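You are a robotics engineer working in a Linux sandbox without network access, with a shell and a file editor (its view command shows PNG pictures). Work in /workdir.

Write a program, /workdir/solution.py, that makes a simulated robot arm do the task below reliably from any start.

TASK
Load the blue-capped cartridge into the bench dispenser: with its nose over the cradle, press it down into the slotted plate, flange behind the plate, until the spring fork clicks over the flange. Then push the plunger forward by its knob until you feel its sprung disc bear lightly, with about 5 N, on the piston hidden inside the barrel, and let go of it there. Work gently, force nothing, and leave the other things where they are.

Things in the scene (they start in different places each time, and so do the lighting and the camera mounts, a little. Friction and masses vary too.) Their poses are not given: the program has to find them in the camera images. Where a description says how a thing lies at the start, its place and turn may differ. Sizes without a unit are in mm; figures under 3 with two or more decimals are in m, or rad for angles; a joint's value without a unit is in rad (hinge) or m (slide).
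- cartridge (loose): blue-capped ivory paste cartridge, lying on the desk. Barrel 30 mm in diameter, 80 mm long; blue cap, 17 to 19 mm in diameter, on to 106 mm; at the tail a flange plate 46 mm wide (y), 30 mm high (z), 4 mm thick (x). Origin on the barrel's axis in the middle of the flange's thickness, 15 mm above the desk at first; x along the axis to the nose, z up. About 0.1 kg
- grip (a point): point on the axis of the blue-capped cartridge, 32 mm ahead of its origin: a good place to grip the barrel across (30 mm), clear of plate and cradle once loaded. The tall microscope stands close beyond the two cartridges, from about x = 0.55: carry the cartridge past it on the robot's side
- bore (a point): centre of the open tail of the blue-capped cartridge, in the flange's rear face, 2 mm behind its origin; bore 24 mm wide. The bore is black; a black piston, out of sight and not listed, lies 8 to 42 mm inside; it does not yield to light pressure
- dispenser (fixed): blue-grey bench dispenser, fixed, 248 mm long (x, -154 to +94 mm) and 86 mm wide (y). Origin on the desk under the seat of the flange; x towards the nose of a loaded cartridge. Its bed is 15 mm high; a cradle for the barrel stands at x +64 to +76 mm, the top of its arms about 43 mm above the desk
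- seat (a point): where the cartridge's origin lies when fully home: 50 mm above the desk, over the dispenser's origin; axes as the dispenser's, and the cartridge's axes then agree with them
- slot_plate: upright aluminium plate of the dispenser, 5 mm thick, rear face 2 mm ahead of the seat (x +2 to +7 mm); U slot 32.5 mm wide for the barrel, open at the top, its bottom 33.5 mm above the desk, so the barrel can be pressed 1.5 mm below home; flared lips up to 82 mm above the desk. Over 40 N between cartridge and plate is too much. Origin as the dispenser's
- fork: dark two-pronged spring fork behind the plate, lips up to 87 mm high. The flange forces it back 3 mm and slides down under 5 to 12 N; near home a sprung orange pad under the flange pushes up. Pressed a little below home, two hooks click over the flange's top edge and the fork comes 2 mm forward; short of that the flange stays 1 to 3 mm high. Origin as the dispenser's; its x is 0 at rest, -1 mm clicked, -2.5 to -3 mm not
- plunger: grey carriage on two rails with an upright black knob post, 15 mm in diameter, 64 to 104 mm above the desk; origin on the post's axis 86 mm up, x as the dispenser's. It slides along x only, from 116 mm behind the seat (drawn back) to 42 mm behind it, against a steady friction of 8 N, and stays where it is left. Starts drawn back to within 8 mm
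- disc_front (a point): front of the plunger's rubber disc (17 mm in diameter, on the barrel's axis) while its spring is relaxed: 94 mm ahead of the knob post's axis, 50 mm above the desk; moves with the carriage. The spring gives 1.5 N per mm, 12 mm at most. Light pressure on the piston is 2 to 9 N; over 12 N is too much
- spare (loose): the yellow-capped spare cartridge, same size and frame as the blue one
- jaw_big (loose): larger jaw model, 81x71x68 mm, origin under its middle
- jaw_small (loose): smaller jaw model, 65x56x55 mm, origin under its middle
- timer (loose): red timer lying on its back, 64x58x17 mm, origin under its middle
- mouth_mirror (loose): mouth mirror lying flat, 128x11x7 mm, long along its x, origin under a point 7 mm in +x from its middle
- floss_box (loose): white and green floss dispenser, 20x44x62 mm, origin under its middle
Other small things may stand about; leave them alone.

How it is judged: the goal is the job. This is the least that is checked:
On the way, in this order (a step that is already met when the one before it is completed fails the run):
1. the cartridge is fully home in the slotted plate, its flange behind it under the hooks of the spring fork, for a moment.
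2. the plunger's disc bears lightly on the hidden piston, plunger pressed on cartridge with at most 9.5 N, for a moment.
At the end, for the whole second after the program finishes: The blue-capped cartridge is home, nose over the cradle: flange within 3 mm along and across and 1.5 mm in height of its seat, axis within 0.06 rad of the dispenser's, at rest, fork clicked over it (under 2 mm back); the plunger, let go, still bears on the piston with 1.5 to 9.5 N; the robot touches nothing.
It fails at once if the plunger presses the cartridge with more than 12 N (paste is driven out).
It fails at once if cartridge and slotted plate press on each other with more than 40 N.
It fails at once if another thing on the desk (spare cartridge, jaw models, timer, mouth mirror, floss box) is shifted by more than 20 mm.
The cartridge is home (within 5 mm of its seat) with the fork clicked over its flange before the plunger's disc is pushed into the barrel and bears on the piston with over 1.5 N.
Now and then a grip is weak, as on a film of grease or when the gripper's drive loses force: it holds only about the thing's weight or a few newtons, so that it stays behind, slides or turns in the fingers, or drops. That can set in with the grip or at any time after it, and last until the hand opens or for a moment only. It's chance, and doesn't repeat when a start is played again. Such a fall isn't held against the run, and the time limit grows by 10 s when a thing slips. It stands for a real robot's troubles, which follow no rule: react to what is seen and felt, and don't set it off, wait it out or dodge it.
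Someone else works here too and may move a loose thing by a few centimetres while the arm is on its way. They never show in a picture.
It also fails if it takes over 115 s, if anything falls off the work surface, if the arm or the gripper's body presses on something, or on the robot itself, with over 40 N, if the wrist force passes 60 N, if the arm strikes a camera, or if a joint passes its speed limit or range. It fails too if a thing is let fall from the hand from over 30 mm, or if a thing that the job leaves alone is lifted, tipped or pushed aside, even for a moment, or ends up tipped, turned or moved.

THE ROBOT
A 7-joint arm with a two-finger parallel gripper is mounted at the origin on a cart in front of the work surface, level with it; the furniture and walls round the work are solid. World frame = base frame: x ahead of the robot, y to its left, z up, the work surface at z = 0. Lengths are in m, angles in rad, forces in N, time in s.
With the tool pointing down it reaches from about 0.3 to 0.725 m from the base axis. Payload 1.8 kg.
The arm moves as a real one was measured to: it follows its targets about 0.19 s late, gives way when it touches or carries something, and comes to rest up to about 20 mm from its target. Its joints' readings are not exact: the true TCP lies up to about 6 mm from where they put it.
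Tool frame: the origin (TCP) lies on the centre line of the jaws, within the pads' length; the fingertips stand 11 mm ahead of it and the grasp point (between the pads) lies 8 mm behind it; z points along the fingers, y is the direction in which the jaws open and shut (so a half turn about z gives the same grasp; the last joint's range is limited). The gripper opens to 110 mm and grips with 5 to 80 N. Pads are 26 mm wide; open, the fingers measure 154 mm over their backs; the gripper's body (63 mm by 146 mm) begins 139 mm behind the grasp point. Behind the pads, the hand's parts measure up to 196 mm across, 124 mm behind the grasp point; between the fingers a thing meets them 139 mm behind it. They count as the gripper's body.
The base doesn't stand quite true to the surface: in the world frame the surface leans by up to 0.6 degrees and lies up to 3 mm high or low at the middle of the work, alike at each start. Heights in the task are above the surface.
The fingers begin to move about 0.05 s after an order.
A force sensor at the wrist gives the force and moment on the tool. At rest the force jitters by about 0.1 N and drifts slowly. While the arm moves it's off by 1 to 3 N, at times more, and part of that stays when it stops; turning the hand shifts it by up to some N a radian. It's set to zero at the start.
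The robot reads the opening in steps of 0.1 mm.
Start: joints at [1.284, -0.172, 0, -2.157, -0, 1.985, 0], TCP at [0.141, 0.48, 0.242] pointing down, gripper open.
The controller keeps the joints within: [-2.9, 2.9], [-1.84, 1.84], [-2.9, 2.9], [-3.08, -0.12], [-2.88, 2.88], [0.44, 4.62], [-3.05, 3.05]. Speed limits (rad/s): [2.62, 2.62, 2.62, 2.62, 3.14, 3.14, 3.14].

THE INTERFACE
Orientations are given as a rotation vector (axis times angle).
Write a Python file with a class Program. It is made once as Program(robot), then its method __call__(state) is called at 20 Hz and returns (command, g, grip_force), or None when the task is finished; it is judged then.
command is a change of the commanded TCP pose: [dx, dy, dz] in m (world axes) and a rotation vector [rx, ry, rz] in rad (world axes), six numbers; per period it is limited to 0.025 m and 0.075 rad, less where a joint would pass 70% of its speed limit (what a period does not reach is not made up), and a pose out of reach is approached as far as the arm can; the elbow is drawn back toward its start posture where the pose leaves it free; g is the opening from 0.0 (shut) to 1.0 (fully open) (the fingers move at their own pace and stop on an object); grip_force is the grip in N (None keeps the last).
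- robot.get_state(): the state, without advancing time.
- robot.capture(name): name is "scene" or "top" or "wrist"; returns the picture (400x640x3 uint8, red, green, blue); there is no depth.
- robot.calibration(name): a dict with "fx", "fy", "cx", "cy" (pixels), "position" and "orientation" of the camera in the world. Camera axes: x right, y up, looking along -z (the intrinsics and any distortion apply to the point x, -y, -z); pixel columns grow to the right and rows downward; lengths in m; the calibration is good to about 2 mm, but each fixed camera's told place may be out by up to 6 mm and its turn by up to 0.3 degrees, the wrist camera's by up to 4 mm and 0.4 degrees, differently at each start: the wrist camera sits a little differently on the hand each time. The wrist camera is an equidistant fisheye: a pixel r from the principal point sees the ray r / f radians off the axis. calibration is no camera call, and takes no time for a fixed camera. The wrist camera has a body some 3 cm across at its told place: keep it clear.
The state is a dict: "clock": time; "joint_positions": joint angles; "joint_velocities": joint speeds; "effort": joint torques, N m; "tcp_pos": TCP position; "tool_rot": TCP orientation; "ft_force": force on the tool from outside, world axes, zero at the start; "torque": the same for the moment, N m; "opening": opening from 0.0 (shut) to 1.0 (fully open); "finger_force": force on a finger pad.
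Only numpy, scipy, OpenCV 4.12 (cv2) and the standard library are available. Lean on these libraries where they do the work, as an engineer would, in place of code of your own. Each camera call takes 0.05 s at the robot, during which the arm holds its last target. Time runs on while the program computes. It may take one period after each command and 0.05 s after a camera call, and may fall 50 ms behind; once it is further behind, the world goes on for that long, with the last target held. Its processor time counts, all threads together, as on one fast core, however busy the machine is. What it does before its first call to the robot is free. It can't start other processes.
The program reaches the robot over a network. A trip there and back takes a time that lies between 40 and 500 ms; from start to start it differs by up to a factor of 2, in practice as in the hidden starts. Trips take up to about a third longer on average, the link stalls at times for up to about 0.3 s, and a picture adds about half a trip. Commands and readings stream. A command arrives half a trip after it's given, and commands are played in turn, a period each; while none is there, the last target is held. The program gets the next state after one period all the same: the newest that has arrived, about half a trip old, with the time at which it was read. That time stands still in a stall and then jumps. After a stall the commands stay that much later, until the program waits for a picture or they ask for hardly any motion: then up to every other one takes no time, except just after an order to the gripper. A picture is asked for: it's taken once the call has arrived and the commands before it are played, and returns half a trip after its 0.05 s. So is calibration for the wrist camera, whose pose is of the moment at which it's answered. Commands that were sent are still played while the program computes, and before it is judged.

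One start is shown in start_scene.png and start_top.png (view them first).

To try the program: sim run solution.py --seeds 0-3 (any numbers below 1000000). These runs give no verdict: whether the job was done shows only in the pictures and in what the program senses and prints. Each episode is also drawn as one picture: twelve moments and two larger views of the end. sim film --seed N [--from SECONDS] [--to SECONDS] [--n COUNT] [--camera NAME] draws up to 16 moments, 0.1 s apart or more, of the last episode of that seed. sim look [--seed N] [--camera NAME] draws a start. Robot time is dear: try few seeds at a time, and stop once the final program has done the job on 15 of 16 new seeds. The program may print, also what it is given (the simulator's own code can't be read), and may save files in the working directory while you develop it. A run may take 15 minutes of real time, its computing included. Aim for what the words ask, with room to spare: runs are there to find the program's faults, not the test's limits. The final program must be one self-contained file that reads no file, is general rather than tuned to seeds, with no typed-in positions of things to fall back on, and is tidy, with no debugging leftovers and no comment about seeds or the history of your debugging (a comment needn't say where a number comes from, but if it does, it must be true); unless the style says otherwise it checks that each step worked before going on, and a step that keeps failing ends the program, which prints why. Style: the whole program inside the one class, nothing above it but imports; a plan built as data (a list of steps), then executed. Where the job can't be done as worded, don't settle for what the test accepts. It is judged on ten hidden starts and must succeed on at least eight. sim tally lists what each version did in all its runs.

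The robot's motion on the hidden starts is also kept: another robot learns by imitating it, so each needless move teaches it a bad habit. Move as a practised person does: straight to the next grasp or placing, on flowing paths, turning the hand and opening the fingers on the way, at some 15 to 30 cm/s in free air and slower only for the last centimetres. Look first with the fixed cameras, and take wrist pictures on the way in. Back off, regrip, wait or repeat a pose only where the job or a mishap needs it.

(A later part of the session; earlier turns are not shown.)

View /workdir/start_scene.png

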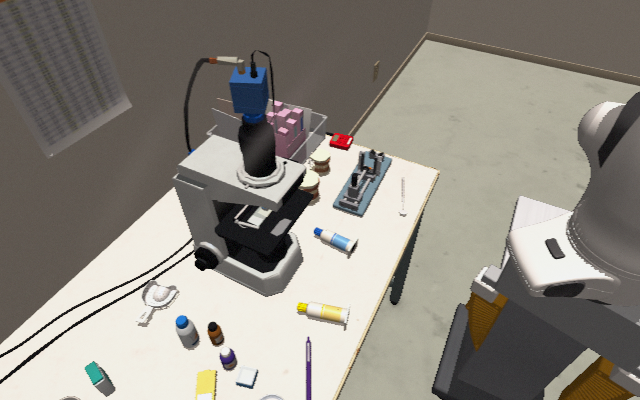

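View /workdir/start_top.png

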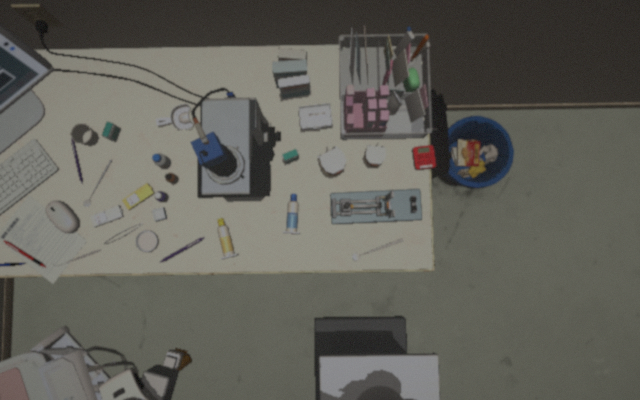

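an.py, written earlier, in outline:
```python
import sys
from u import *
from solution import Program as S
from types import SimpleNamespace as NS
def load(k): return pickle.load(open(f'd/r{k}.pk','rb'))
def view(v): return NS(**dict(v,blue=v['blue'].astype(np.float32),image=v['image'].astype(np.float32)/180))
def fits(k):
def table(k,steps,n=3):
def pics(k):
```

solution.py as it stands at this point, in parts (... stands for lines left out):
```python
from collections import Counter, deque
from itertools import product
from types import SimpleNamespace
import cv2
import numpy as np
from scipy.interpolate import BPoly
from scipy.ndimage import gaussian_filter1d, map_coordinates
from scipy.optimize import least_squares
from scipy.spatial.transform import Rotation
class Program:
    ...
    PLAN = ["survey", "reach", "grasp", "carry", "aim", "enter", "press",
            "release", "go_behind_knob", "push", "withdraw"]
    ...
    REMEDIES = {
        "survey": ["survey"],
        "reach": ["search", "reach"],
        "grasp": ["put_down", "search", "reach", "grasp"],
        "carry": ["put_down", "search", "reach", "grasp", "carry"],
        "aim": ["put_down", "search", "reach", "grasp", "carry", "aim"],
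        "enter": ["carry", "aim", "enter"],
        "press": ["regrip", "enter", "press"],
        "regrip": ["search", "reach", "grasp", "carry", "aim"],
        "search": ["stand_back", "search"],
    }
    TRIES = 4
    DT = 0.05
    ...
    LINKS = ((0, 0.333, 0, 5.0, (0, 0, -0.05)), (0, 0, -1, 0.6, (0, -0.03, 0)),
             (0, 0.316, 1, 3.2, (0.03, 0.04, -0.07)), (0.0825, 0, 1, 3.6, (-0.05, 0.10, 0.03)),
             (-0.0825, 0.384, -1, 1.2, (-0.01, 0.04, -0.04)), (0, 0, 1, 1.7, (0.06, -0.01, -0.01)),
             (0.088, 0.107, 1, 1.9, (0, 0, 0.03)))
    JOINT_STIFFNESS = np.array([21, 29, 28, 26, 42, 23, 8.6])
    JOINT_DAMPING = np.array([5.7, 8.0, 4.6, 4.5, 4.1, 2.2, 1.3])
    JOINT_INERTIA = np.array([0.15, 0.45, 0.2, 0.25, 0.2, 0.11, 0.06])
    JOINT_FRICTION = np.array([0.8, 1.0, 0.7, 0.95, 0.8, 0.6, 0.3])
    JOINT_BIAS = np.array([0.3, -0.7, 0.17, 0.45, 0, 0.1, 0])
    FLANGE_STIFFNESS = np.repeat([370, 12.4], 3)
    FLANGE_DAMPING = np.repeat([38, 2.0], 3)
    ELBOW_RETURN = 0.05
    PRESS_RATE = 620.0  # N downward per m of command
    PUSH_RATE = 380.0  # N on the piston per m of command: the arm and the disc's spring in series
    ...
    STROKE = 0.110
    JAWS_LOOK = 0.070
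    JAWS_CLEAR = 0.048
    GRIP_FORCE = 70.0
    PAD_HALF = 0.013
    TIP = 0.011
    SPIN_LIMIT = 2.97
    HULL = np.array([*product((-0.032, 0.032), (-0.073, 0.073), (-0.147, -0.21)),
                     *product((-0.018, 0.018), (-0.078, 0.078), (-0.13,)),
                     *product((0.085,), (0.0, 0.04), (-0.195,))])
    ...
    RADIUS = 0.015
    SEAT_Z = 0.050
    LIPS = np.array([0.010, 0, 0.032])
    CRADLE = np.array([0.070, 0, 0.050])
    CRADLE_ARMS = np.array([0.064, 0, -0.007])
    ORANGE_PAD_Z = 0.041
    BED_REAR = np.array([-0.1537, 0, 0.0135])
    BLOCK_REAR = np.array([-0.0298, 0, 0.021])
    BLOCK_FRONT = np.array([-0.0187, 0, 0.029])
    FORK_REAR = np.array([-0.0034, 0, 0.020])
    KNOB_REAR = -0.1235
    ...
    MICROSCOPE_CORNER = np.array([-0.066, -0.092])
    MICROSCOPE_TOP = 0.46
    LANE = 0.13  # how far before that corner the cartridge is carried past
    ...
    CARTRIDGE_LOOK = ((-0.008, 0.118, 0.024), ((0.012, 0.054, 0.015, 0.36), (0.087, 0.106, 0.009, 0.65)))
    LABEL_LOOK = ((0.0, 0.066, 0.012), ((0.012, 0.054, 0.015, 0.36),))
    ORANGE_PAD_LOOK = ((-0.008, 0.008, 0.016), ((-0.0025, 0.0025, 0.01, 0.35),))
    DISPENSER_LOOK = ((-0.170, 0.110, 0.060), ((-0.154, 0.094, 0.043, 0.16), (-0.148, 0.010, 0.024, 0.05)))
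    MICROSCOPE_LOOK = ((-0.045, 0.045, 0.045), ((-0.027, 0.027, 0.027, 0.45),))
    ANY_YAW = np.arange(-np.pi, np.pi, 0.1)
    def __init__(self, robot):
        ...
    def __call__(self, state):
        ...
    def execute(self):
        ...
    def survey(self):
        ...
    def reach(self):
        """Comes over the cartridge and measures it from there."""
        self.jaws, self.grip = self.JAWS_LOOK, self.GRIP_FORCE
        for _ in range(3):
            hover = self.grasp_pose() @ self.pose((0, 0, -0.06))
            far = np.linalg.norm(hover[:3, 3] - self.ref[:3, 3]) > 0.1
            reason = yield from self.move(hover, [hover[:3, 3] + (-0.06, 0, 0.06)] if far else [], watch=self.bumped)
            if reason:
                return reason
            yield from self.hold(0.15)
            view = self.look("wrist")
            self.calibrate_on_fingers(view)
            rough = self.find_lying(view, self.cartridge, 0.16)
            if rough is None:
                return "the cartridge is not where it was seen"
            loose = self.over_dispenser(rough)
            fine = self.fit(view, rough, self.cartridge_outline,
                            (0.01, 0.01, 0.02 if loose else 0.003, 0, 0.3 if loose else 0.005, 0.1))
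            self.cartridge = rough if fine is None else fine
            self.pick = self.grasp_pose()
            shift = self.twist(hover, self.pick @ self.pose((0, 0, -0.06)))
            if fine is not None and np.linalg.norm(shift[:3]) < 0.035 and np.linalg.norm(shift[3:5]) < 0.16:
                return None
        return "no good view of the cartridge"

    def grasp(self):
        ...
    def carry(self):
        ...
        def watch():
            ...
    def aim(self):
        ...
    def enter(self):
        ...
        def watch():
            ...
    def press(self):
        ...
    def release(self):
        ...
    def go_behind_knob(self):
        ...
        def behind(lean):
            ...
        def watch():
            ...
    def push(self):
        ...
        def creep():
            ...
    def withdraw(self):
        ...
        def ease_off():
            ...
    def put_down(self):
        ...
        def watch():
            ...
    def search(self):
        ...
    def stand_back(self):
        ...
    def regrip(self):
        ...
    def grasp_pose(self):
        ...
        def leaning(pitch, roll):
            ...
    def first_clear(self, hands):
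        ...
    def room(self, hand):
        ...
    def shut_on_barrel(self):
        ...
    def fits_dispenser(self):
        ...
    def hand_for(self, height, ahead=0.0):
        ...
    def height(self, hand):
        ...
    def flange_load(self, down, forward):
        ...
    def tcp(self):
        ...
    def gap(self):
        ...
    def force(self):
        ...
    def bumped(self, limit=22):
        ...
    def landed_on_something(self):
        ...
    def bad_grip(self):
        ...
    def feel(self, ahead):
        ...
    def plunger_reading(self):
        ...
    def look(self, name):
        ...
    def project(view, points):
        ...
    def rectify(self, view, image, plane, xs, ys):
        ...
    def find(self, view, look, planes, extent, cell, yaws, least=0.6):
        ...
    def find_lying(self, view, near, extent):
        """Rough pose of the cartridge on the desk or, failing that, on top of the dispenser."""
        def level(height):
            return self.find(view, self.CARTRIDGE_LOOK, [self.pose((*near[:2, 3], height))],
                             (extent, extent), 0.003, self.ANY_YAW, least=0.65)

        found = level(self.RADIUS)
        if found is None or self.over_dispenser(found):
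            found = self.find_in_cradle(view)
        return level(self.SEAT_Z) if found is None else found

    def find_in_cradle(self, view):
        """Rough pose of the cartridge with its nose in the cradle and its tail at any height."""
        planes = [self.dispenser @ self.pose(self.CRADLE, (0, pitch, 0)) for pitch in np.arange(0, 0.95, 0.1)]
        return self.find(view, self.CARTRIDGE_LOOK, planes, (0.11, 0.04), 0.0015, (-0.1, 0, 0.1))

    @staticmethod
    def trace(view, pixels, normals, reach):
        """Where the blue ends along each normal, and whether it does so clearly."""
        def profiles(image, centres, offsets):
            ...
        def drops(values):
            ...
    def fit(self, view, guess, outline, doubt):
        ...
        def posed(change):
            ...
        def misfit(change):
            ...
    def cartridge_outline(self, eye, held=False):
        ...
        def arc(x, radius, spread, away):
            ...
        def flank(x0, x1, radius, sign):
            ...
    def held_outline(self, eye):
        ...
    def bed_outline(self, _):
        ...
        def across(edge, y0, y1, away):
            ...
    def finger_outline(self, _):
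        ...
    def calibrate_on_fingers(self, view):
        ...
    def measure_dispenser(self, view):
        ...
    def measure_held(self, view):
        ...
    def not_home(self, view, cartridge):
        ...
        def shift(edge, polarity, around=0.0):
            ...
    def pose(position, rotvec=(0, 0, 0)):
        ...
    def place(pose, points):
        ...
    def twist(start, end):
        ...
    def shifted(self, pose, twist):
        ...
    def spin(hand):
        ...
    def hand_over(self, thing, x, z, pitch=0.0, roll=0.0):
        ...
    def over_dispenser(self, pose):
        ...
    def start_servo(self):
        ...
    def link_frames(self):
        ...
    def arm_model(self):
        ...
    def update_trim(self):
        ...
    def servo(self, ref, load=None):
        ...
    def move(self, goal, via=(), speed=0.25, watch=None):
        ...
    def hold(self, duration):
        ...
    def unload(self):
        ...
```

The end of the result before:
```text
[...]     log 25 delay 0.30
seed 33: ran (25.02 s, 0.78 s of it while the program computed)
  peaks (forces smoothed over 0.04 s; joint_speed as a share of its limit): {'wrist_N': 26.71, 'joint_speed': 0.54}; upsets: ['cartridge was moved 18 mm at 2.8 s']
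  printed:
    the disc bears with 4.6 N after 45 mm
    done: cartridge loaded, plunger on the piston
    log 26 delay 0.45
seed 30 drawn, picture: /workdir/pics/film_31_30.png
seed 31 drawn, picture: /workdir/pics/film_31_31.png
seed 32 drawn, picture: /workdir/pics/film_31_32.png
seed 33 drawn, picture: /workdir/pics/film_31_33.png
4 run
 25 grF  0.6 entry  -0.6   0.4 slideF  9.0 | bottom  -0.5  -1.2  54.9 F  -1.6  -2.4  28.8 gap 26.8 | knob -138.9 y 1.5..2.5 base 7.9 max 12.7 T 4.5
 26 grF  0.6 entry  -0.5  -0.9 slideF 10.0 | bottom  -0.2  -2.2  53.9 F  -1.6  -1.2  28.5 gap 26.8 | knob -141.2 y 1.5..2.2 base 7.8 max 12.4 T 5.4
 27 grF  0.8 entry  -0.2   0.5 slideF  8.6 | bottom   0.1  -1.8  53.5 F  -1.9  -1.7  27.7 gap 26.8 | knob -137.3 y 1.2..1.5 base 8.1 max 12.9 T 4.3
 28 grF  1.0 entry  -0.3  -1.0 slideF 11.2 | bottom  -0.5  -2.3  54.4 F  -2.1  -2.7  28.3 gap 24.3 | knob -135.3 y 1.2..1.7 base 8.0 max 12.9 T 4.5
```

```bash
cd /workdir && awk 'length>120{print FNR": "length}' solution.py; sim run solution.py --seeds 100-103; sim run solution.py --seeds 104-107
```

```text
seed 100: ran (24.95 s, 0.45 s of it while the program computed)
  peaks (forces smoothed over 0.04 s; joint_speed as a share of its limit): {'wrist_N': 27.48, 'joint_speed': 0.53}
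  printed:
    the disc bears with 4.5 N after 49 mm
    done: cartridge loaded, plunger on the piston
seed 101: ran (35.9 s, 0.62 s of it while the program computed)
  peaks (forces smoothed over 0.04 s; joint_speed as a share of its limit): {'wrist_N': 24.66, 'joint_speed': 0.47}
  printed:
    carry failed at 6.1 s: the grip is weak
    grasp failed at 13.3 s: the hand met something
    the disc bears with 5.8 N after 28 mm
    done: cartridge loaded, plunger on the piston
seed 102: ran (24.02 s, 0.53 s of it while the program computed)
  peaks (forces smoothed over 0.04 s; joint_speed as a share of its limit): {'wrist_N': 26.83, 'joint_speed': 0.57}; upsets: ['cartridge was moved 26 mm at 2.4 s']
  printed:
    the disc bears with 4.4 N after 44 mm
    done: cartridge loaded, plunger on the piston
seed 103: ran (27.09 s, 0.39 s of it while the program computed)
  peaks (forces smoothed over 0.04 s; joint_speed as a share of its limit): {'wrist_N': 26.67, 'joint_speed': 0.45}; upsets: ['cartridge was moved 18 mm at 2.4 s']
  printed:
    the disc bears with 5.0 N after 63 mm
    done: cartridge loaded, plunger on the piston
seed 100 drawn, picture: /workdir/pics/film_35_100.png
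seed 101 drawn, picture: /workdir/pics/film_35_101.png
seed 102 drawn, picture: /workdir/pics/film_35_102.png
seed 103 drawn, picture: /workdir/pics/film_35_103.png
4 run
seed 104: ran (25.48 s, 0.74 s of it while the program computed)
  peaks (forces smoothed over 0.04 s; joint_speed as a share of its limit): {'wrist_N': 27.21, 'joint_speed': 0.43}
  printed:
    the disc bears with 4.3 N after 59 mm
    done: cartridge loaded, plunger on the piston
seed 105: ran (23.05 s, 0.52 s of it while the program computed)
  peaks (forces smoothed over 0.04 s; joint_speed as a share of its limit): {'wrist_N': 26.56, 'joint_speed': 0.56}; upsets: ['cartridge was moved 29 mm at 2.5 s']
  printed:
    the disc bears with 4.1 N after 40 mm
    done: cartridge loaded, plunger on the piston
seed 106: ran (36.87 s, 0.62 s of it while the program computed)
  peaks (forces smoothed over 0.04 s; joint_speed as a share of its limit): {'wrist_N': 24.42, 'joint_speed': 0.45}
  printed:
    grasp failed at 6.3 s: so near the microscope the grip is too steep to load with: the cartridge must be drawn out
    carry failed at 14.1 s: the grip is weak
    grasp failed at 21.1 s: the hand met something
    grasp failed at 27.8 s: the hand met something
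    grasp failed at 34.8 s: the hand met something
    giving up: the hand met something
seed 107: ran (23.09 s, 0.73 s of it while the program computed)
  peaks (forces smoothed over 0.04 s; joint_speed as a share of its limit): {'wrist_N': 27.18, 'joint_speed': 0.53}
  printed:
    the disc bears with 4.5 N after 30 mm
    done: cartridge loaded, plunger on the piston
seed 104 drawn, picture: /workdir/pics/film_39_104.png
seed 105 drawn, picture: /workdir/pics/film_39_105.png
seed 106 drawn, picture: /workdir/pics/film_39_106.png
seed 107 drawn, picture: /workdir/pics/film_39_107.png
4 run
```

View /workdir/pics/film_39_106.png

```bash
cd /workdir && sim film --seed 106 --from 13 --to 22 --n 16 --camera wrist; sim film --seed 101 --from 5 --to 14 --n 16 --camera wrist; sim tally | tail -3
```

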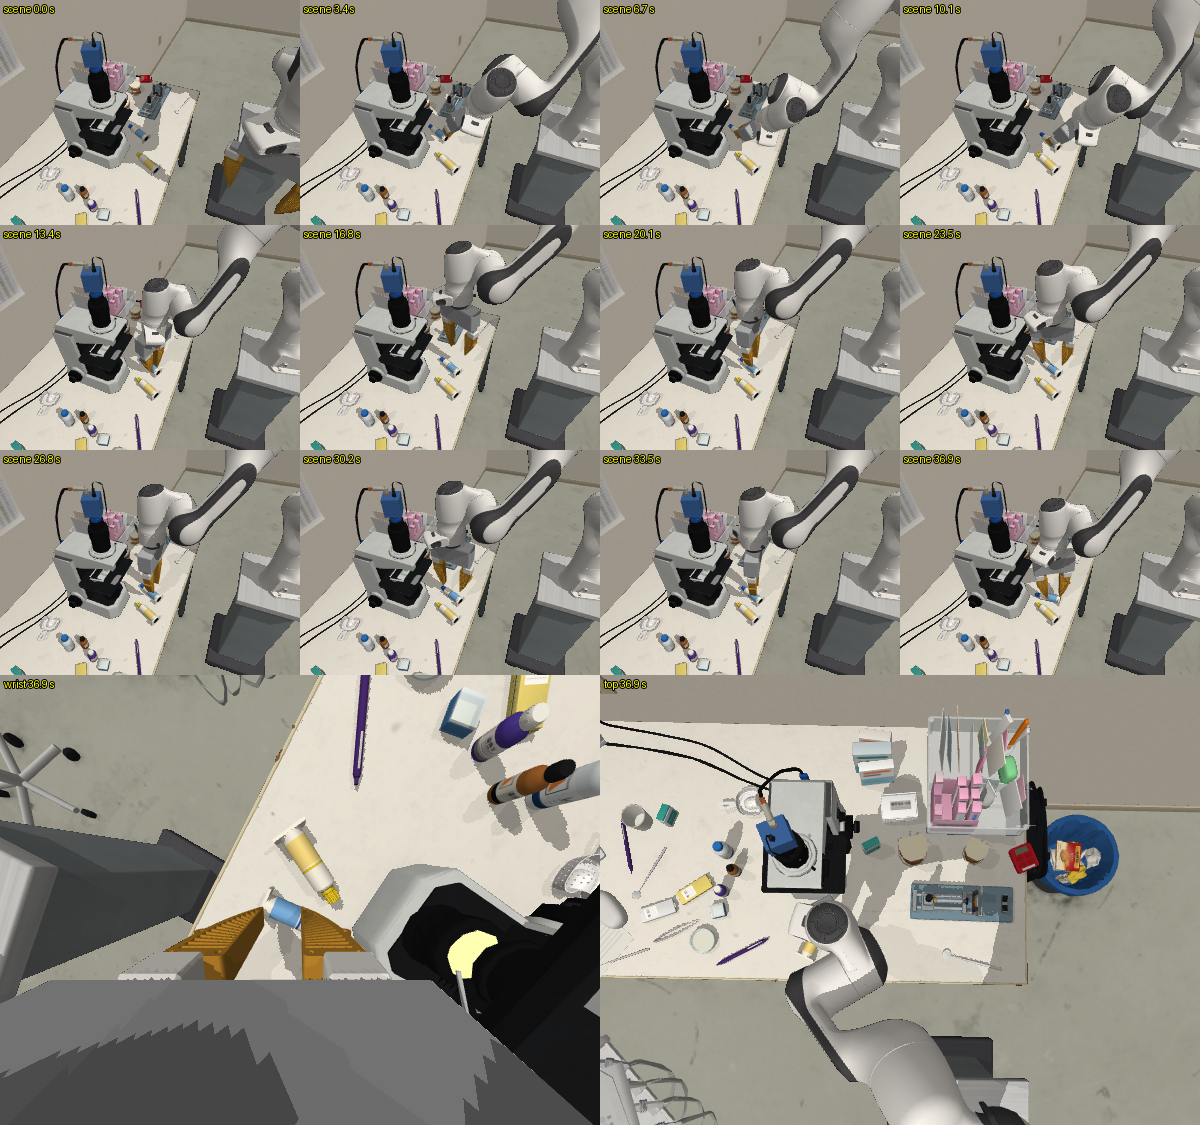

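```text
picture: /workdir/pics/part_0_106.png
picture: /workdir/pics/part_1_101.png
version 9, inj.py: 3 runs, on seeds 22,24-25; peak wrist force 32 N, highest fall 562 mm, largest shift of a thing to be left alone 0 mm
version 10, dev.py: 4 runs, on seeds 30-33; peak wrist force 27 N, highest fall 0 mm, largest shift of a thing to be left alone 0 mm
version 11, solution.py as it stands: 8 runs, on seeds 100-107; peak wrist force 28 N, highest fall 0 mm, largest shift of a thing to be left alone 0 mm
```

View /workdir/pics/part_0_106.png

View /workdir/pics/part_1_101.png

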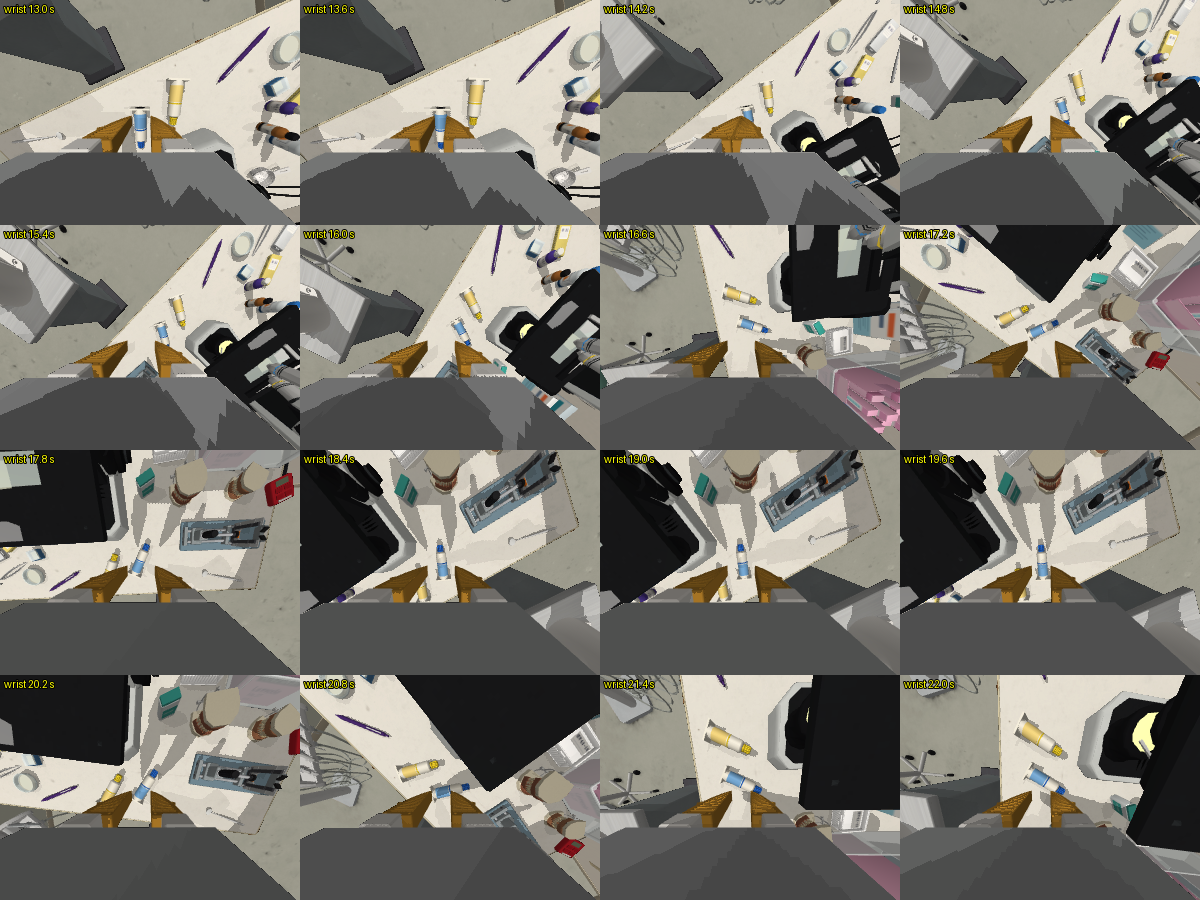

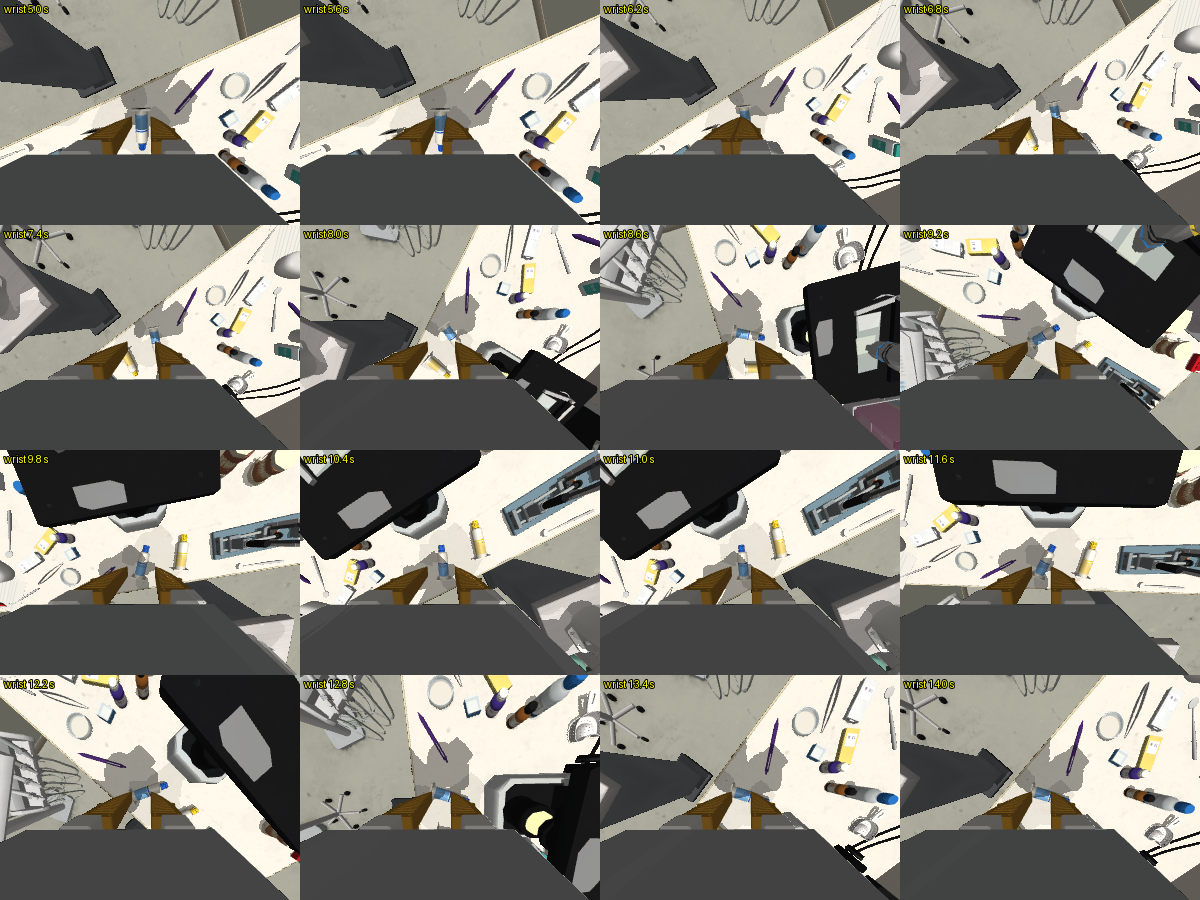

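```bash
cd /workdir && python3 - <<'E'
p=open('solution.py').read()
def rep(a,b,n=1):
    global p
    assert p.count(a)==n,(a,p.count(a));p=p.replace(a,b)
rep('''        if found is None or self.over_dispenser(found):
            found = self.find_in_cradle(view)
        return level(self.SEAT_Z) if found is None else found
''','''        if found is None or self.over_dispenser(found):
            found = self.find_in_cradle(view)
        if found is None:
            found = level(self.SEAT_Z)
        if found is None:
            return None
        # With its cap hidden the label looks alike both ways round: take the way it last pointed.
        cap = self.rectify(view, view.blue, found, np.arange(0.088, 0.104, 0.002), (-0.004, 0, 0.004))
        if cap.mean() < 0.25 and found[:3, 0] @ self.cartridge[:3, 0] < 0:
            found = found @ self.pose((0.066, 0, 0), (0, 0, np.pi))
        return found
''')
rep('''            if fine is not None and np.linalg.norm(shift[:3]) < 0.035 and np.linalg.norm(shift[3:5]) < 0.16:
''','''            in_line = np.linalg.norm(shift[:3]) < 0.035 and np.linalg.norm(shift[3:5]) < 0.16 and abs(shift[5]) < 0.5
            if fine is not None and in_line:
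''')
open('solution.py','w').write(p)
E
cat > t11.py <<'E'
from an import *
for k in range(6,29):
  L,V,F=load(k)
  s.cartridge=F[0][2]
  for j,v0 in enumerate(V):
    if v0['step'] not in('search','reach') or (k in(20,23) and j>6): continue
    v=view(v0);l=L[v0['i']-1];s.dispenser=l['disp']
    r=s.find_lying(v,l['ref'],.2 if v0['name']=='wrist' else .35)
    if r is None: print(k,j,v0['step'],v0['name'],None);continue
    cap=s.rectify(v,v.blue,r,np.arange(0.088, 0.104, 0.002), (-0.004, 0, 0.004)).mean()
    print(k,j,v0['step'],v0['name'],r[:3,3].round(3),'yaw %.2f cap %.2f'%(np.arctan2(r[1,0],r[0,0]),cap));s.cartridge=r
E
python3 t11.py; awk 'length>120{print FNR": "length}' solution.py
```

```text
6 1 reach wrist [0.513 0.284 0.015] yaw -0.34 cap 0.48
6 2 reach wrist [0.52  0.285 0.015] yaw -0.34 cap 0.41
6 3 search wrist [0.451 0.306 0.015] yaw -0.34 cap 0.40
6 4 reach wrist [0.441 0.306 0.015] yaw -0.34 cap 0.51
7 1 reach wrist [0.491 0.249 0.015] yaw -0.74 cap 0.64
8 1 reach wrist [0.494 0.168 0.015] yaw 0.36 cap 0.39
9 1 reach wrist [0.568 0.245 0.015] yaw -0.14 cap 0.46
9 2 search wrist [0.496 0.258 0.015] yaw -0.14 cap 0.40
9 3 reach wrist [0.487 0.258 0.015] yaw -0.14 cap 0.63
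10 1 reach wrist [0.443 0.344 0.015] yaw -0.04 cap 0.65
11 1 reach wrist [0.439 0.401 0.015] yaw -0.44 cap 0.49
12 1 reach wrist [0.455 0.404 0.015] yaw -0.24 cap 0.68
13 1 reach wrist [0.512 0.262 0.015] yaw -0.14 cap 0.66
14 1 reach wrist [0.504 0.185 0.015] yaw 0.26 cap 0.38
15 1 reach wrist [0.502 0.258 0.015] yaw -0.54 cap 0.48
16 1 reach wrist [0.469 0.389 0.015] yaw -0.24 cap 0.47
17 1 reach wrist [0.459 0.293 0.015] yaw -0.24 cap 0.67
18 1 reach wrist [0.474 0.195 0.015] yaw 0.36 cap 0.31
18 2 search wrist None
18 3 search scene [0.428 0.194 0.015] yaw -0.54 cap 0.55
18 4 reach wrist [0.436 0.202 0.015] yaw -0.54 cap 0.52
19 1 reach wrist [0.496 0.223 0.015] yaw -0.44 cap 0.66
19 2 search wrist [0.448 0.06  0.015] yaw -1.84 cap 0.64
19 3 reach wrist [0.446 0.057 0.015] yaw -1.84 cap 0.65
20 1 reach wrist [0.468 0.182 0.015] yaw 0.06 cap 0.66
20 3 search wrist [ 0.555 -0.043  0.079] yaw -1.50 cap 0.41
20 4 search scene None
20 5 search top None
20 6 search wrist [ 0.566 -0.048  0.075] yaw -1.50 cap 0.49
21 1 reach wrist [0.45  0.395 0.015] yaw -0.14 cap 0.62
21 3 search wrist [0.453 0.392 0.015] yaw -0.14 cap 0.62
21 4 reach wrist [0.454 0.393 0.015] yaw -0.14 cap 0.67
22 1 reach wrist [0.468 0.182 0.015] yaw 0.06 cap 0.66
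22 3 search wrist [ 0.555 -0.044  0.078] yaw -1.50 cap 0.42
22 4 reach wrist [ 0.549 -0.023  0.084] yaw -1.50 cap 0.63
23 1 reach wrist [0.397 0.381 0.015] yaw -0.44 cap 0.66
23 2 search wrist None
23 3 search scene None
23 4 search top None
23 5 search wrist None
23 6 search scene None
24 1 reach wrist [0.412 0.386 0.015] yaw 0.16 cap 0.65
25 1 reach wrist [0.482 0.194 0.015] yaw -0.34 cap 0.63
26 1 reach wrist [0.443 0.289 0.015] yaw -0.04 cap 0.67
27 1 reach wrist [0.502 0.245 0.015] yaw -0.64 cap 0.62
27 2 reach wrist [0.504 0.245 0.015] yaw -0.64 cap 0.44
27 3 search wrist [0.442 0.286 0.015] yaw -0.64 cap 0.50
27 4 reach wrist [0.433 0.29  0.015] yaw -0.64 cap 0.65
28 1 reach wrist [0.437 0.292 0.015] yaw 0.06 cap 0.64
28 2 search wrist None
28 3 search scene [0.435 0.289 0.015] yaw -0.04 cap 0.38
28 4 reach wrist [0.442 0.291 0.015] yaw -0.04 cap 0.66
```

```bash
cd /workdir && sed -i "s/^MODES=.*/MODES=[('carry:drop',1)]/; s/at+8/at+10/" inj.txt && cat solution.py dbg.txt inj.txt > inj.py; sim run inj.py --seeds 101; sim run inj.py --seeds 106; python3 - <<'E'
from an import *
for k in (29,30): print(k);fits(k)
E
```

```text
seed 101: ran (26.92 s, 0.28 s of it while the program computed)
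  peaks (forces smoothed over 0.04 s; joint_speed as a share of its limit): {'wrist_N': 26.23, 'joint_speed': 0.47}
  printed:
    INJECT carry:drop 1 t=4.9 [0.461 0.385 0.014]
    carry failed at 6.2 s: the barrel is not between the fingers
    the disc bears with 5.3 N after 27 mm
    done: cartridge loaded, plunger on the piston
    log 29 delay 0.35
seed 101 drawn, picture: /workdir/pics/film_40_101.png
1 run
seed 106: ran (37.17 s, 0.23 s of it while the program computed)
  peaks (forces smoothed over 0.04 s; joint_speed as a share of its limit): {'wrist_N': 26.4, 'joint_speed': 0.34}
  printed:
    grasp failed at 6.0 s: so near the microscope the grip is too steep to load with: the cartridge must be drawn out
    INJECT carry:drop 1 t=12.7 [0.492 0.262 0.02 ]
    carry failed at 14.0 s: the barrel is not between the fingers
    the disc bears with 4.4 N after 35 mm
    done: cartridge loaded, plunger on the piston
    log 30 delay 0.57
seed 106 drawn, picture: /workdir/pics/film_41_106.png
1 run
29
  0 survey find [429.3 399.1  15. ] [ 0.     0.    -0.442] 0.0
  0 survey find [487.9  -0.4  15. ] [ 0.     0.    -1.542] 0.0
  0 survey find [620.  361.6 460. ] [0.  0.  0.3] 0.0
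  0 survey find [490.5  -2.3  15. ] [ 0.     0.    -1.522] 0.0
  1 reach finger_outline [-1.5  0.7 -4.2] [0. 0. 0.] 0.0
  1 reach find [435.5 397.6  15. ] [ 0.     0.    -0.442] 0.0
  1 reach cartridge_outline [432.6 397.2  10.4] [-0.    -0.    -0.404] 0.0
  2 search find [435.  395.6  15. ] [ 0.     0.    -0.442] 0.0
  3 reach finger_outline [-1.5  0.7 -4.2] [0. 0. 0.] 0.0
  3 reach find [433.2 392.   15. ] [ 0.     0.    -0.342] 0.0
  3 reach cartridge_outline [432.1 396.3  10.4] [ 0.    -0.    -0.397] 0.0
  4 aim find [487.7 -10.3 120. ] [ 0.004  0.004 -1.527] 0.0
  4 aim held_outline [489.9  -5.  120.4] [ 0.004  0.004 -1.523] 0.0
  4 aim held_outline [489.9  -5.  120.4] [ 0.004  0.004 -1.523] 0.0
  4 aim find [493.6  -4.2  41. ] [ 0.     0.    -1.522] 0.0
  4 aim bed_outline [493.6  -5.2  -9. ] [ 0.     0.    -1.533] 0.0
  5 press held_outline [491.5  -3.5  46.9] [-0.001 -0.004 -1.529] 0.0
30
  0 survey find [520.4 247.2  15. ] [ 0.     0.    -0.442] 0.0
  0 survey find [561.  -30.2  15. ] [ 0.     0.    -1.642] 0.0
  0 survey find [618.1 356.7 460. ] [0.  0.  0.3] 0.0
  0 survey find [564.9 -29.4  15. ] [ 0.     0.    -1.582] 0.0
  1 reach finger_outline [-0.1  0.2 -0.9] [0. 0. 0.] 0.0
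  1 reach find [541.7 245.7  15. ] [ 0.     0.    -0.442] 0.0
  1 reach cartridge_outline [527.9 251.5  16.9] [ 0.     0.001 -0.407] 0.0
  2 search find [478.2 272.2  15. ] [ 0.     0.    -0.442] 0.0
  3 reach finger_outline [-0.1  0.3 -0.4] [0. 0. 0.] 0.0
  3 reach find [469.5 273.7  15. ] [ 0.     0.    -0.442] 0.0
  3 reach cartridge_outline [463.5 274.9  15.7] [ 0.     0.    -0.411] 0.0
  4 search find [469.1 275.7  15. ] [ 0.     0.    -0.442] 0.0
  5 reach finger_outline [-0.1  0.2 -0.5] [0. 0. 0.] 0.0
  5 reach find [469.4 274.2  15. ] [ 0.     0.    -0.442] 0.0
  5 reach cartridge_outline [465.  276.5  14.8] [-0.    -0.    -0.429] 0.0
  6 aim find [561.2 -35.5 120. ] [ 0.004  0.011 -1.585] 0.0
  6 aim held_outline [563.  -28.2 123.2] [ 0.005  0.039 -1.582] 0.0
  6 aim held_outline [562.7 -29.5 119.8] [ 0.004  0.013 -1.581] 0.0
  6 aim find [571.9 -29.5  41. ] [ 0.     0.    -1.582] 0.0
  6 aim bed_outline [572.4 -29.2  -2.8] [ 0.     0.    -1.603] 0.0
  7 press held_outline [570.3 -27.4  53.3] [-0.001  0.01  -1.604] 0.0
```

```bash
cd /workdir && cat > t12.py <<'E'
from an import *
for k,j in ((29,2),(30,4),(21,3),(27,3),(9,2),(6,3),(19,2)):
    L,V,F=load(k);v=view(V[j]);l=L[V[j]['i']-1];s.dispenser=l['disp'];s.cartridge=F[0][2]
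    r=s.cartridge=s.find_lying(v,l['ref'],.2)
    q=s.project(v,s.place(r,[(.06,-.03,0),(.13,-.03,0),(.13,.03,0),(.06,.03,0)])).astype(np.int32);cv2.fillPoly(v.blue,[q],-.6)
    raw=s.find(v,s.CARTRIDGE_LOOK,[s.pose((*l['ref'][:2,3],.015))],(.2,.2),.003,s.ANY_YAW,least=.65);r2=s.find_lying(v,l['ref'],.2)
    print(k,None if raw is None else round(raw[:3,0]@r[:3,0],2),None if r2 is None else s.twist(r,r2).round(3))
E
python3 t12.py; sim run solution.py --seeds 110-113;  sim run solution.py --seeds 114-117
```

```text
29 -1.0 [-0.002 -0.001  0.     0.     0.     0.058]
30 -1.0 [ 0.001 -0.     0.     0.     0.    -0.042]
21 -0.99 [ 0.002  0.007  0.     0.     0.    -0.142]
27 -1.0 [ 0.002 -0.003  0.     0.     0.     0.058]
9 -1.0 [ 0.002  0.     0.     0.     0.    -0.042]
6 None None
19 -1.0 [ 0.001 -0.001  0.     0.     0.    -0.042]
seed 110: ran (31.33 s, 1.15 s of it while the program computed)
  peaks (forces smoothed over 0.04 s; joint_speed as a share of its limit): {'wrist_N': 26.44, 'joint_speed': 0.52}
  printed:
    grasp failed at 7.2 s: so near the microscope the grip is too steep to load with: the cartridge must be drawn out
    the disc bears with 4.5 N after 51 mm
    done: cartridge loaded, plunger on the piston
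seed 111: ran (22.21 s, 0.94 s of it while the program computed)
  peaks (forces smoothed over 0.04 s; joint_speed as a share of its limit): {'wrist_N': 26.32, 'joint_speed': 0.56}
  printed:
    the disc bears with 4.7 N after 45 mm
    done: cartridge loaded, plunger on the piston
seed 112: ran (23.25 s, 0.53 s of it while the program computed)
  peaks (forces smoothed over 0.04 s; joint_speed as a share of its limit): {'wrist_N': 26.97, 'joint_speed': 0.49}
  printed:
    the disc bears with 5.2 N after 53 mm
    done: cartridge loaded, plunger on the piston
seed 113: ran (22.7 s, 0.97 s of it while the program computed)
  peaks (forces smoothed over 0.04 s; joint_speed as a share of its limit): {'wrist_N': 27.44, 'joint_speed': 0.45}
  printed:
    the disc bears with 4.2 N after 36 mm
    done: cartridge loaded, plunger on the piston
seed 110 drawn, picture: /workdir/pics/film_45_110.png
seed 111 drawn, picture: /workdir/pics/film_45_111.png
seed 112 drawn, picture: /workdir/pics/film_45_112.png
seed 113 drawn, picture: /workdir/pics/film_45_113.png
4 run
seed 114: ran (21.96 s, 0.73 s of it while the program computed)
  peaks (forces smoothed over 0.04 s; joint_speed as a share of its limit): {'wrist_N': 26.69, 'joint_speed': 0.44}
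  printed:
    the disc bears with 4.5 N after 37 mm
    done: cartridge loaded, plunger on the piston
seed 115: ran (22.01 s, 0.75 s of it while the program computed)
  peaks (forces smoothed over 0.04 s; joint_speed as a share of its limit): {'wrist_N': 27.25, 'joint_speed': 0.56}
  printed:
    the disc bears with 4.5 N after 34 mm
    done: cartridge loaded, plunger on the piston
seed 116: ran (24.17 s, 0.47 s of it while the program computed)
  peaks (forces smoothed over 0.04 s; joint_speed as a share of its limit): {'wrist_N': 32.21, 'joint_speed': 0.53}
  printed:
    the disc bears with 4.2 N after 64 mm
    done: cartridge loaded, plunger on the piston
seed 117: ran (25.17 s, 0.68 s of it while the program computed)
  peaks (forces smoothed over 0.04 s; joint_speed as a share of its limit): {'wrist_N': 26.88, 'joint_speed': 0.47}; upsets: ['cartridge was moved 29 mm at 2.1 s']
  printed:
    the disc bears with 5.3 N after 55 mm
    done: cartridge loaded, plunger on the piston
seed 114 drawn, picture: /workdir/pics/film_49_114.png
seed 115 drawn, picture: /workdir/pics/film_49_115.png
seed 116 drawn, picture: /workdir/pics/film_49_116.png
seed 117 drawn, picture: /workdir/pics/film_49_117.png
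4 run
```

```bash
cd /workdir && sim run solution.py --seeds 118-121;  sim run solution.py --seeds 122-125; sim tally | tail -3
```

View /workdir/pics/film_49_116.png

```text
seed 118: ran (22.41 s, 0.62 s of it while the program computed)
  peaks (forces smoothed over 0.04 s; joint_speed as a share of its limit): {'wrist_N': 26.49, 'joint_speed': 0.58}; upsets: ['cartridge was moved 15 mm at 2.2 s']
  printed:
    the disc bears with 3.8 N after 43 mm
    done: cartridge loaded, plunger on the piston
seed 119: ran (24.1 s, 0.46 s of it while the program computed)
  peaks (forces smoothed over 0.04 s; joint_speed as a share of its limit): {'wrist_N': 26.72, 'joint_speed': 0.41}; upsets: ['cartridge was moved 27 mm at 2.7 s']
  printed:
    the disc bears with 4.6 N after 51 mm
    done: cartridge loaded, plunger on the piston
seed 120: ran (23.67 s, 0.49 s of it while the program computed)
  peaks (forces smoothed over 0.04 s; joint_speed as a share of its limit): {'wrist_N': 27.34, 'joint_speed': 0.48}
  printed:
    the disc bears with 4.5 N after 34 mm
    done: cartridge loaded, plunger on the piston
seed 121: ran (22.77 s, 0.87 s of it while the program computed)
  peaks (forces smoothed over 0.04 s; joint_speed as a share of its limit): {'wrist_N': 26.9, 'joint_speed': 0.46}; upsets: ['cartridge was moved 15 mm at 2.3 s']
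  printed:
    the disc bears with 4.6 N after 41 mm
    done: cartridge loaded, plunger on the piston
seed 118 drawn, picture: /workdir/pics/film_53_118.png
seed 119 drawn, picture: /workdir/pics/film_53_119.png
seed 120 drawn, picture: /workdir/pics/film_53_120.png
seed 121 drawn, picture: /workdir/pics/film_53_121.png
4 run
seed 122: ran (21.9 s, 0.72 s of it while the program computed)
  peaks (forces smoothed over 0.04 s; joint_speed as a share of its limit): {'wrist_N': 27.08, 'joint_speed': 0.51}; upsets: ['cartridge was moved 25 mm at 2.3 s']
  printed:
    the disc bears with 4.6 N after 31 mm
    done: cartridge loaded, plunger on the piston
seed 123: ran (31.35 s, 0.94 s of it while the program computed)
  peaks (forces smoothed over 0.04 s; joint_speed as a share of its limit): {'wrist_N': 26.38, 'joint_speed': 0.45}; upsets: ['cartridge was moved 18 mm at 2.0 s']
  printed:
    carry failed at 6.5 s: the grip is weak
    carry failed at 11.6 s: the grip is weak
    the disc bears with 4.2 N after 34 mm
    done: cartridge loaded, plunger on the piston
seed 124: ran (21.46 s, 0.75 s of it while the program computed)
  peaks (forces smoothed over 0.04 s; joint_speed as a share of its limit): {'wrist_N': 26.57, 'joint_speed': 0.55}
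  printed:
    the disc bears with 4.7 N after 36 mm
    done: cartridge loaded, plunger on the piston
seed 125: ran (34.68 s, 0.97 s of it while the program computed)
  peaks (forces smoothed over 0.04 s; joint_speed as a share of its limit): {'wrist_N': 25.84, 'joint_speed': 0.63}; upsets: ['cartridge was moved 32 mm at 2.7 s']
  printed:
    grasp failed at 8.3 s: so near the microscope the grip is too steep to load with: the cartridge must be drawn out
    the disc bears with 4.8 N after 58 mm
    done: cartridge loaded, plunger on the piston
seed 122 drawn, picture: /workdir/pics/film_57_122.png
seed 123 drawn, picture: /workdir/pics/film_57_123.png
seed 124 drawn, picture: /workdir/pics/film_57_124.png
seed 125 drawn, picture: /workdir/pics/film_57_125.png
4 run
version 11, solution.py: 8 runs, on seeds 100-107; peak wrist force 28 N, highest fall 0 mm, largest shift of a thing to be left alone 0 mm
version 12, inj.py: 2 runs, on seeds 101,106; peak wrist force 26 N, highest fall 0 mm, largest shift of a thing to be left alone 0 mm
version 13, solution.py as it stands: 16 runs, on seeds 110-125; peak wrist force 32 N, highest fall 0 mm, largest shift of a thing to be left alone 0 mm
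```

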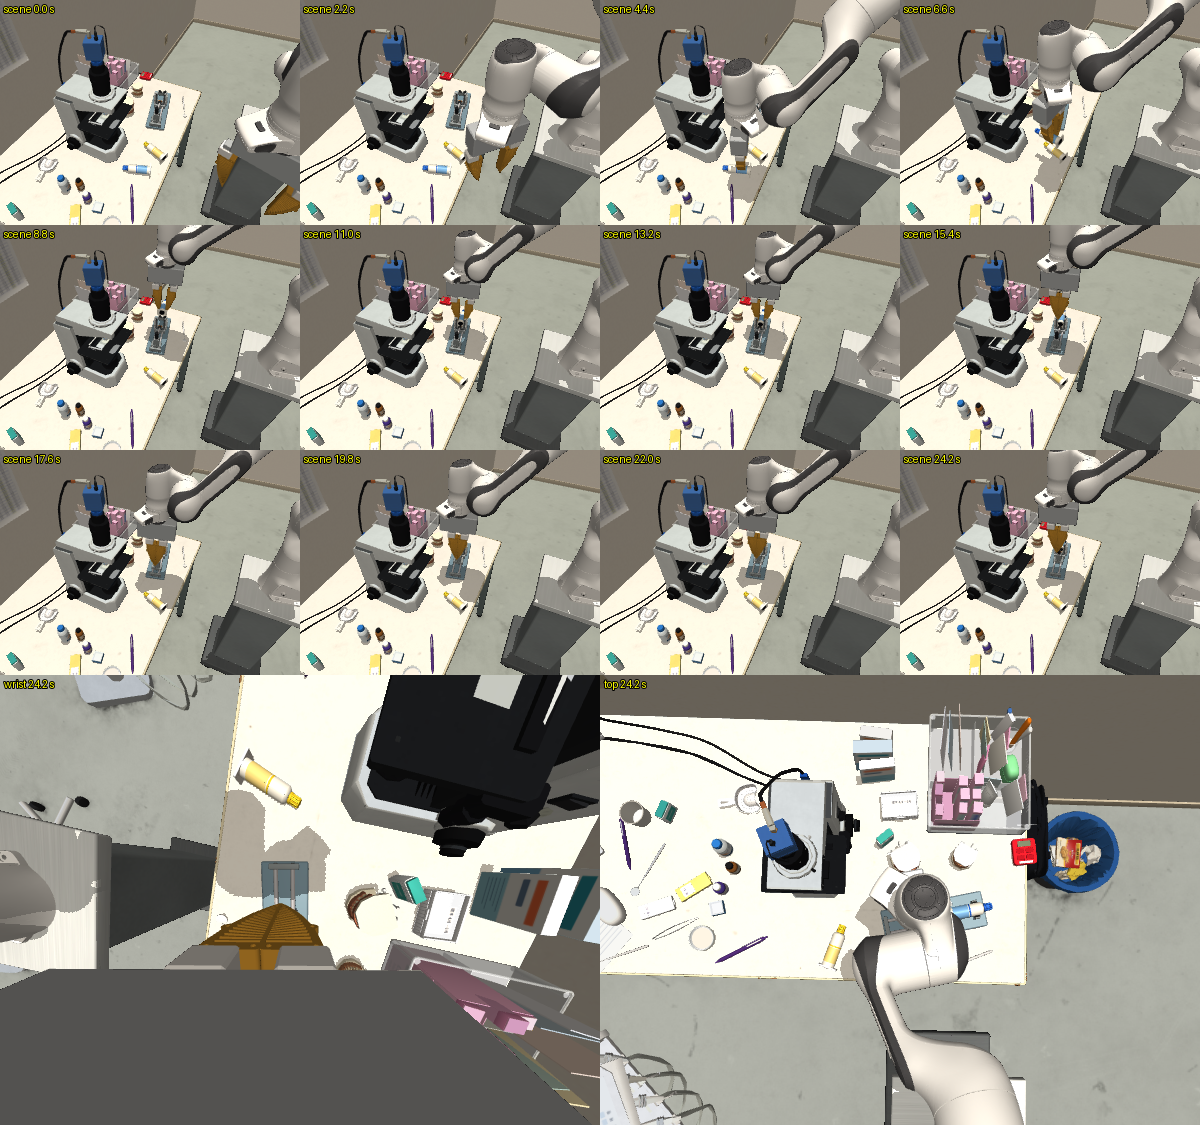

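```bash
cd /workdir && grep -nE 'seed|debug|open\(|pickle|print\(' solution.py; grep -nE '^[a-zA-Z]' solution.py; grep -n '#' solution.py | grep -v -- '----'; sim tally
```

View /workdir/pics/film_57_125.png

```text
121:            print(f"{step} failed at {self.state['clock']:.1f} s: {reason}")
123:                print(f"giving up: {reason}")
127:        print("done: cartridge loaded, plunger on the piston")
332:                print(f"the disc bears with {spring:.1f} N after {1000 * self.plunger_reading()[0]:.0f} mm")
1:from collections import Counter, deque
2:from itertools import product
3:from types import SimpleNamespace
5:import cv2
6:import numpy as np
7:from scipy.interpolate import BPoly
8:from scipy.ndimage import gaussian_filter1d, map_coordinates
9:from scipy.optimize import least_squares
10:from scipy.spatial.transform import Rotation
13:class Program:
23:    # What takes the place of a step that failed. Without a remedy the program ends.
38:    # The arm, a soft spring with friction. Links are (a, d, twist in quarter turns, mass, its centre).
51:    PRESS_RATE = 620.0  # N downward per m of command
52:    PUSH_RATE = 380.0  # N on the piston per m of command: the arm and the disc's spring in series
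54:    # The hand. HULL holds the corners of its upper parts and of the camera, in the tool frame.
66:    # Cartridge and dispenser, in their own frames
79:    # The microscope's nearest corner, from the blue box on its top, and the height of that box
82:    LANE = 0.13  # how far before that corner the cartridge is carried past
84:    # Blueness from above: the frame round the thing, then patches (x0, x1, half width, value)
98:        self.lens = self.told_mount = self.mount = None  # the wrist camera
99:        self.cartridge = self.dispenser = self.microscope = None  # as last seen
100:        self.pick = None  # the hand's pose for the grasp
101:        self.held = None  # the cartridge's pose in the hand
254:                # A hand that stands above its reference already presses by its own springiness.
319:        # The commands already sent are still to take effect.
415:            # Past the last joint's range the jaws come down askew, and straighten the barrel as they shut.
424:        # The steep ones only serve to draw the cartridge out into the open.
512:        # The disc is at least 20 mm from the piston, so the first stretch shows the friction alone.
587:        # With its cap hidden the label looks alike both ways round: take the way it last pointed.
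611:        # The ratio pulls an edge to its darker side; a difference that is zero outside does not.
727:            # One view tells a small pitch less well than the grasp on the level desk did.
877:        # The hand turns the way round that the last joint allows, and tilts as it goes.
versions 1-1: 1 runs
version 2, ex1.py: 1 runs, on seeds 0; peak wrist force 1 N, highest fall 0 mm, largest shift of a thing to be left alone 0 mm
version 3, dev.py: 1 runs, on seeds 0; peak wrist force 27 N, highest fall 0 mm, largest shift of a thing to be left alone 0 mm
version 4, dev.py: 1 runs, on seeds 0; peak wrist force 28 N, highest fall 0 mm, largest shift of a thing to be left alone 0 mm
version 5, dev.py: 4 runs, on seeds 4-5,8-9; peak wrist force 14 N, highest fall 0 mm, largest shift of a thing to be left alone 0 mm
version 6, dev.py: 4 runs, on seeds 4-5,8-9; peak wrist force 40 N, highest fall 0 mm, largest shift of a thing to be left alone 0 mm
version 7, dev.py: 8 runs, on seeds 10-17; peak wrist force 28 N, highest fall 0 mm, largest shift of a thing to be left alone 0 mm
version 8, inj.py: 4 runs, on seeds 20-23; peak wrist force 27 N, highest fall 132 mm, largest shift of a thing to be left alone 1 mm
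version 9, inj.py: 3 runs, on seeds 22,24-25; peak wrist force 32 N, highest fall 562 mm, largest shift of a thing to be left alone 0 mm
version 10, dev.py: 4 runs, on seeds 30-33; peak wrist force 27 N, highest fall 0 mm, largest shift of a thing to be left alone 0 mm
version 11, solution.py: 8 runs, on seeds 100-107; peak wrist force 28 N, highest fall 0 mm, largest shift of a thing to be left alone 0 mm
version 12, inj.py: 2 runs, on seeds 101,106; peak wrist force 26 N, highest fall 0 mm, largest shift of a thing to be left alone 0 mm
version 13, solution.py as it stands: 16 runs, on seeds 110-125; peak wrist force 32 N, highest fall 0 mm, largest shift of a thing to be left alone 0 mm
```

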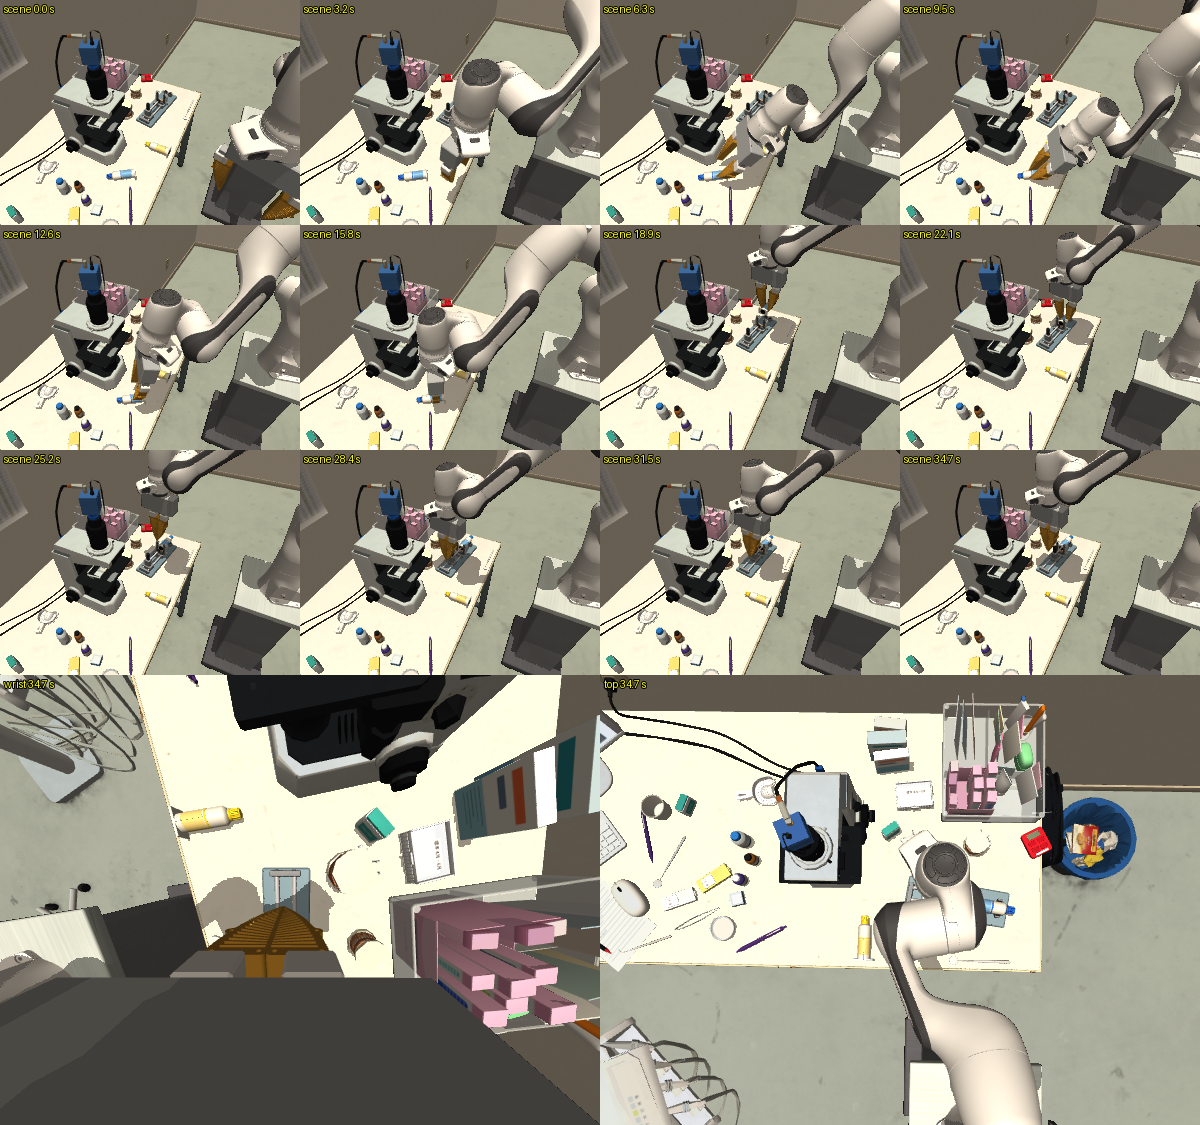

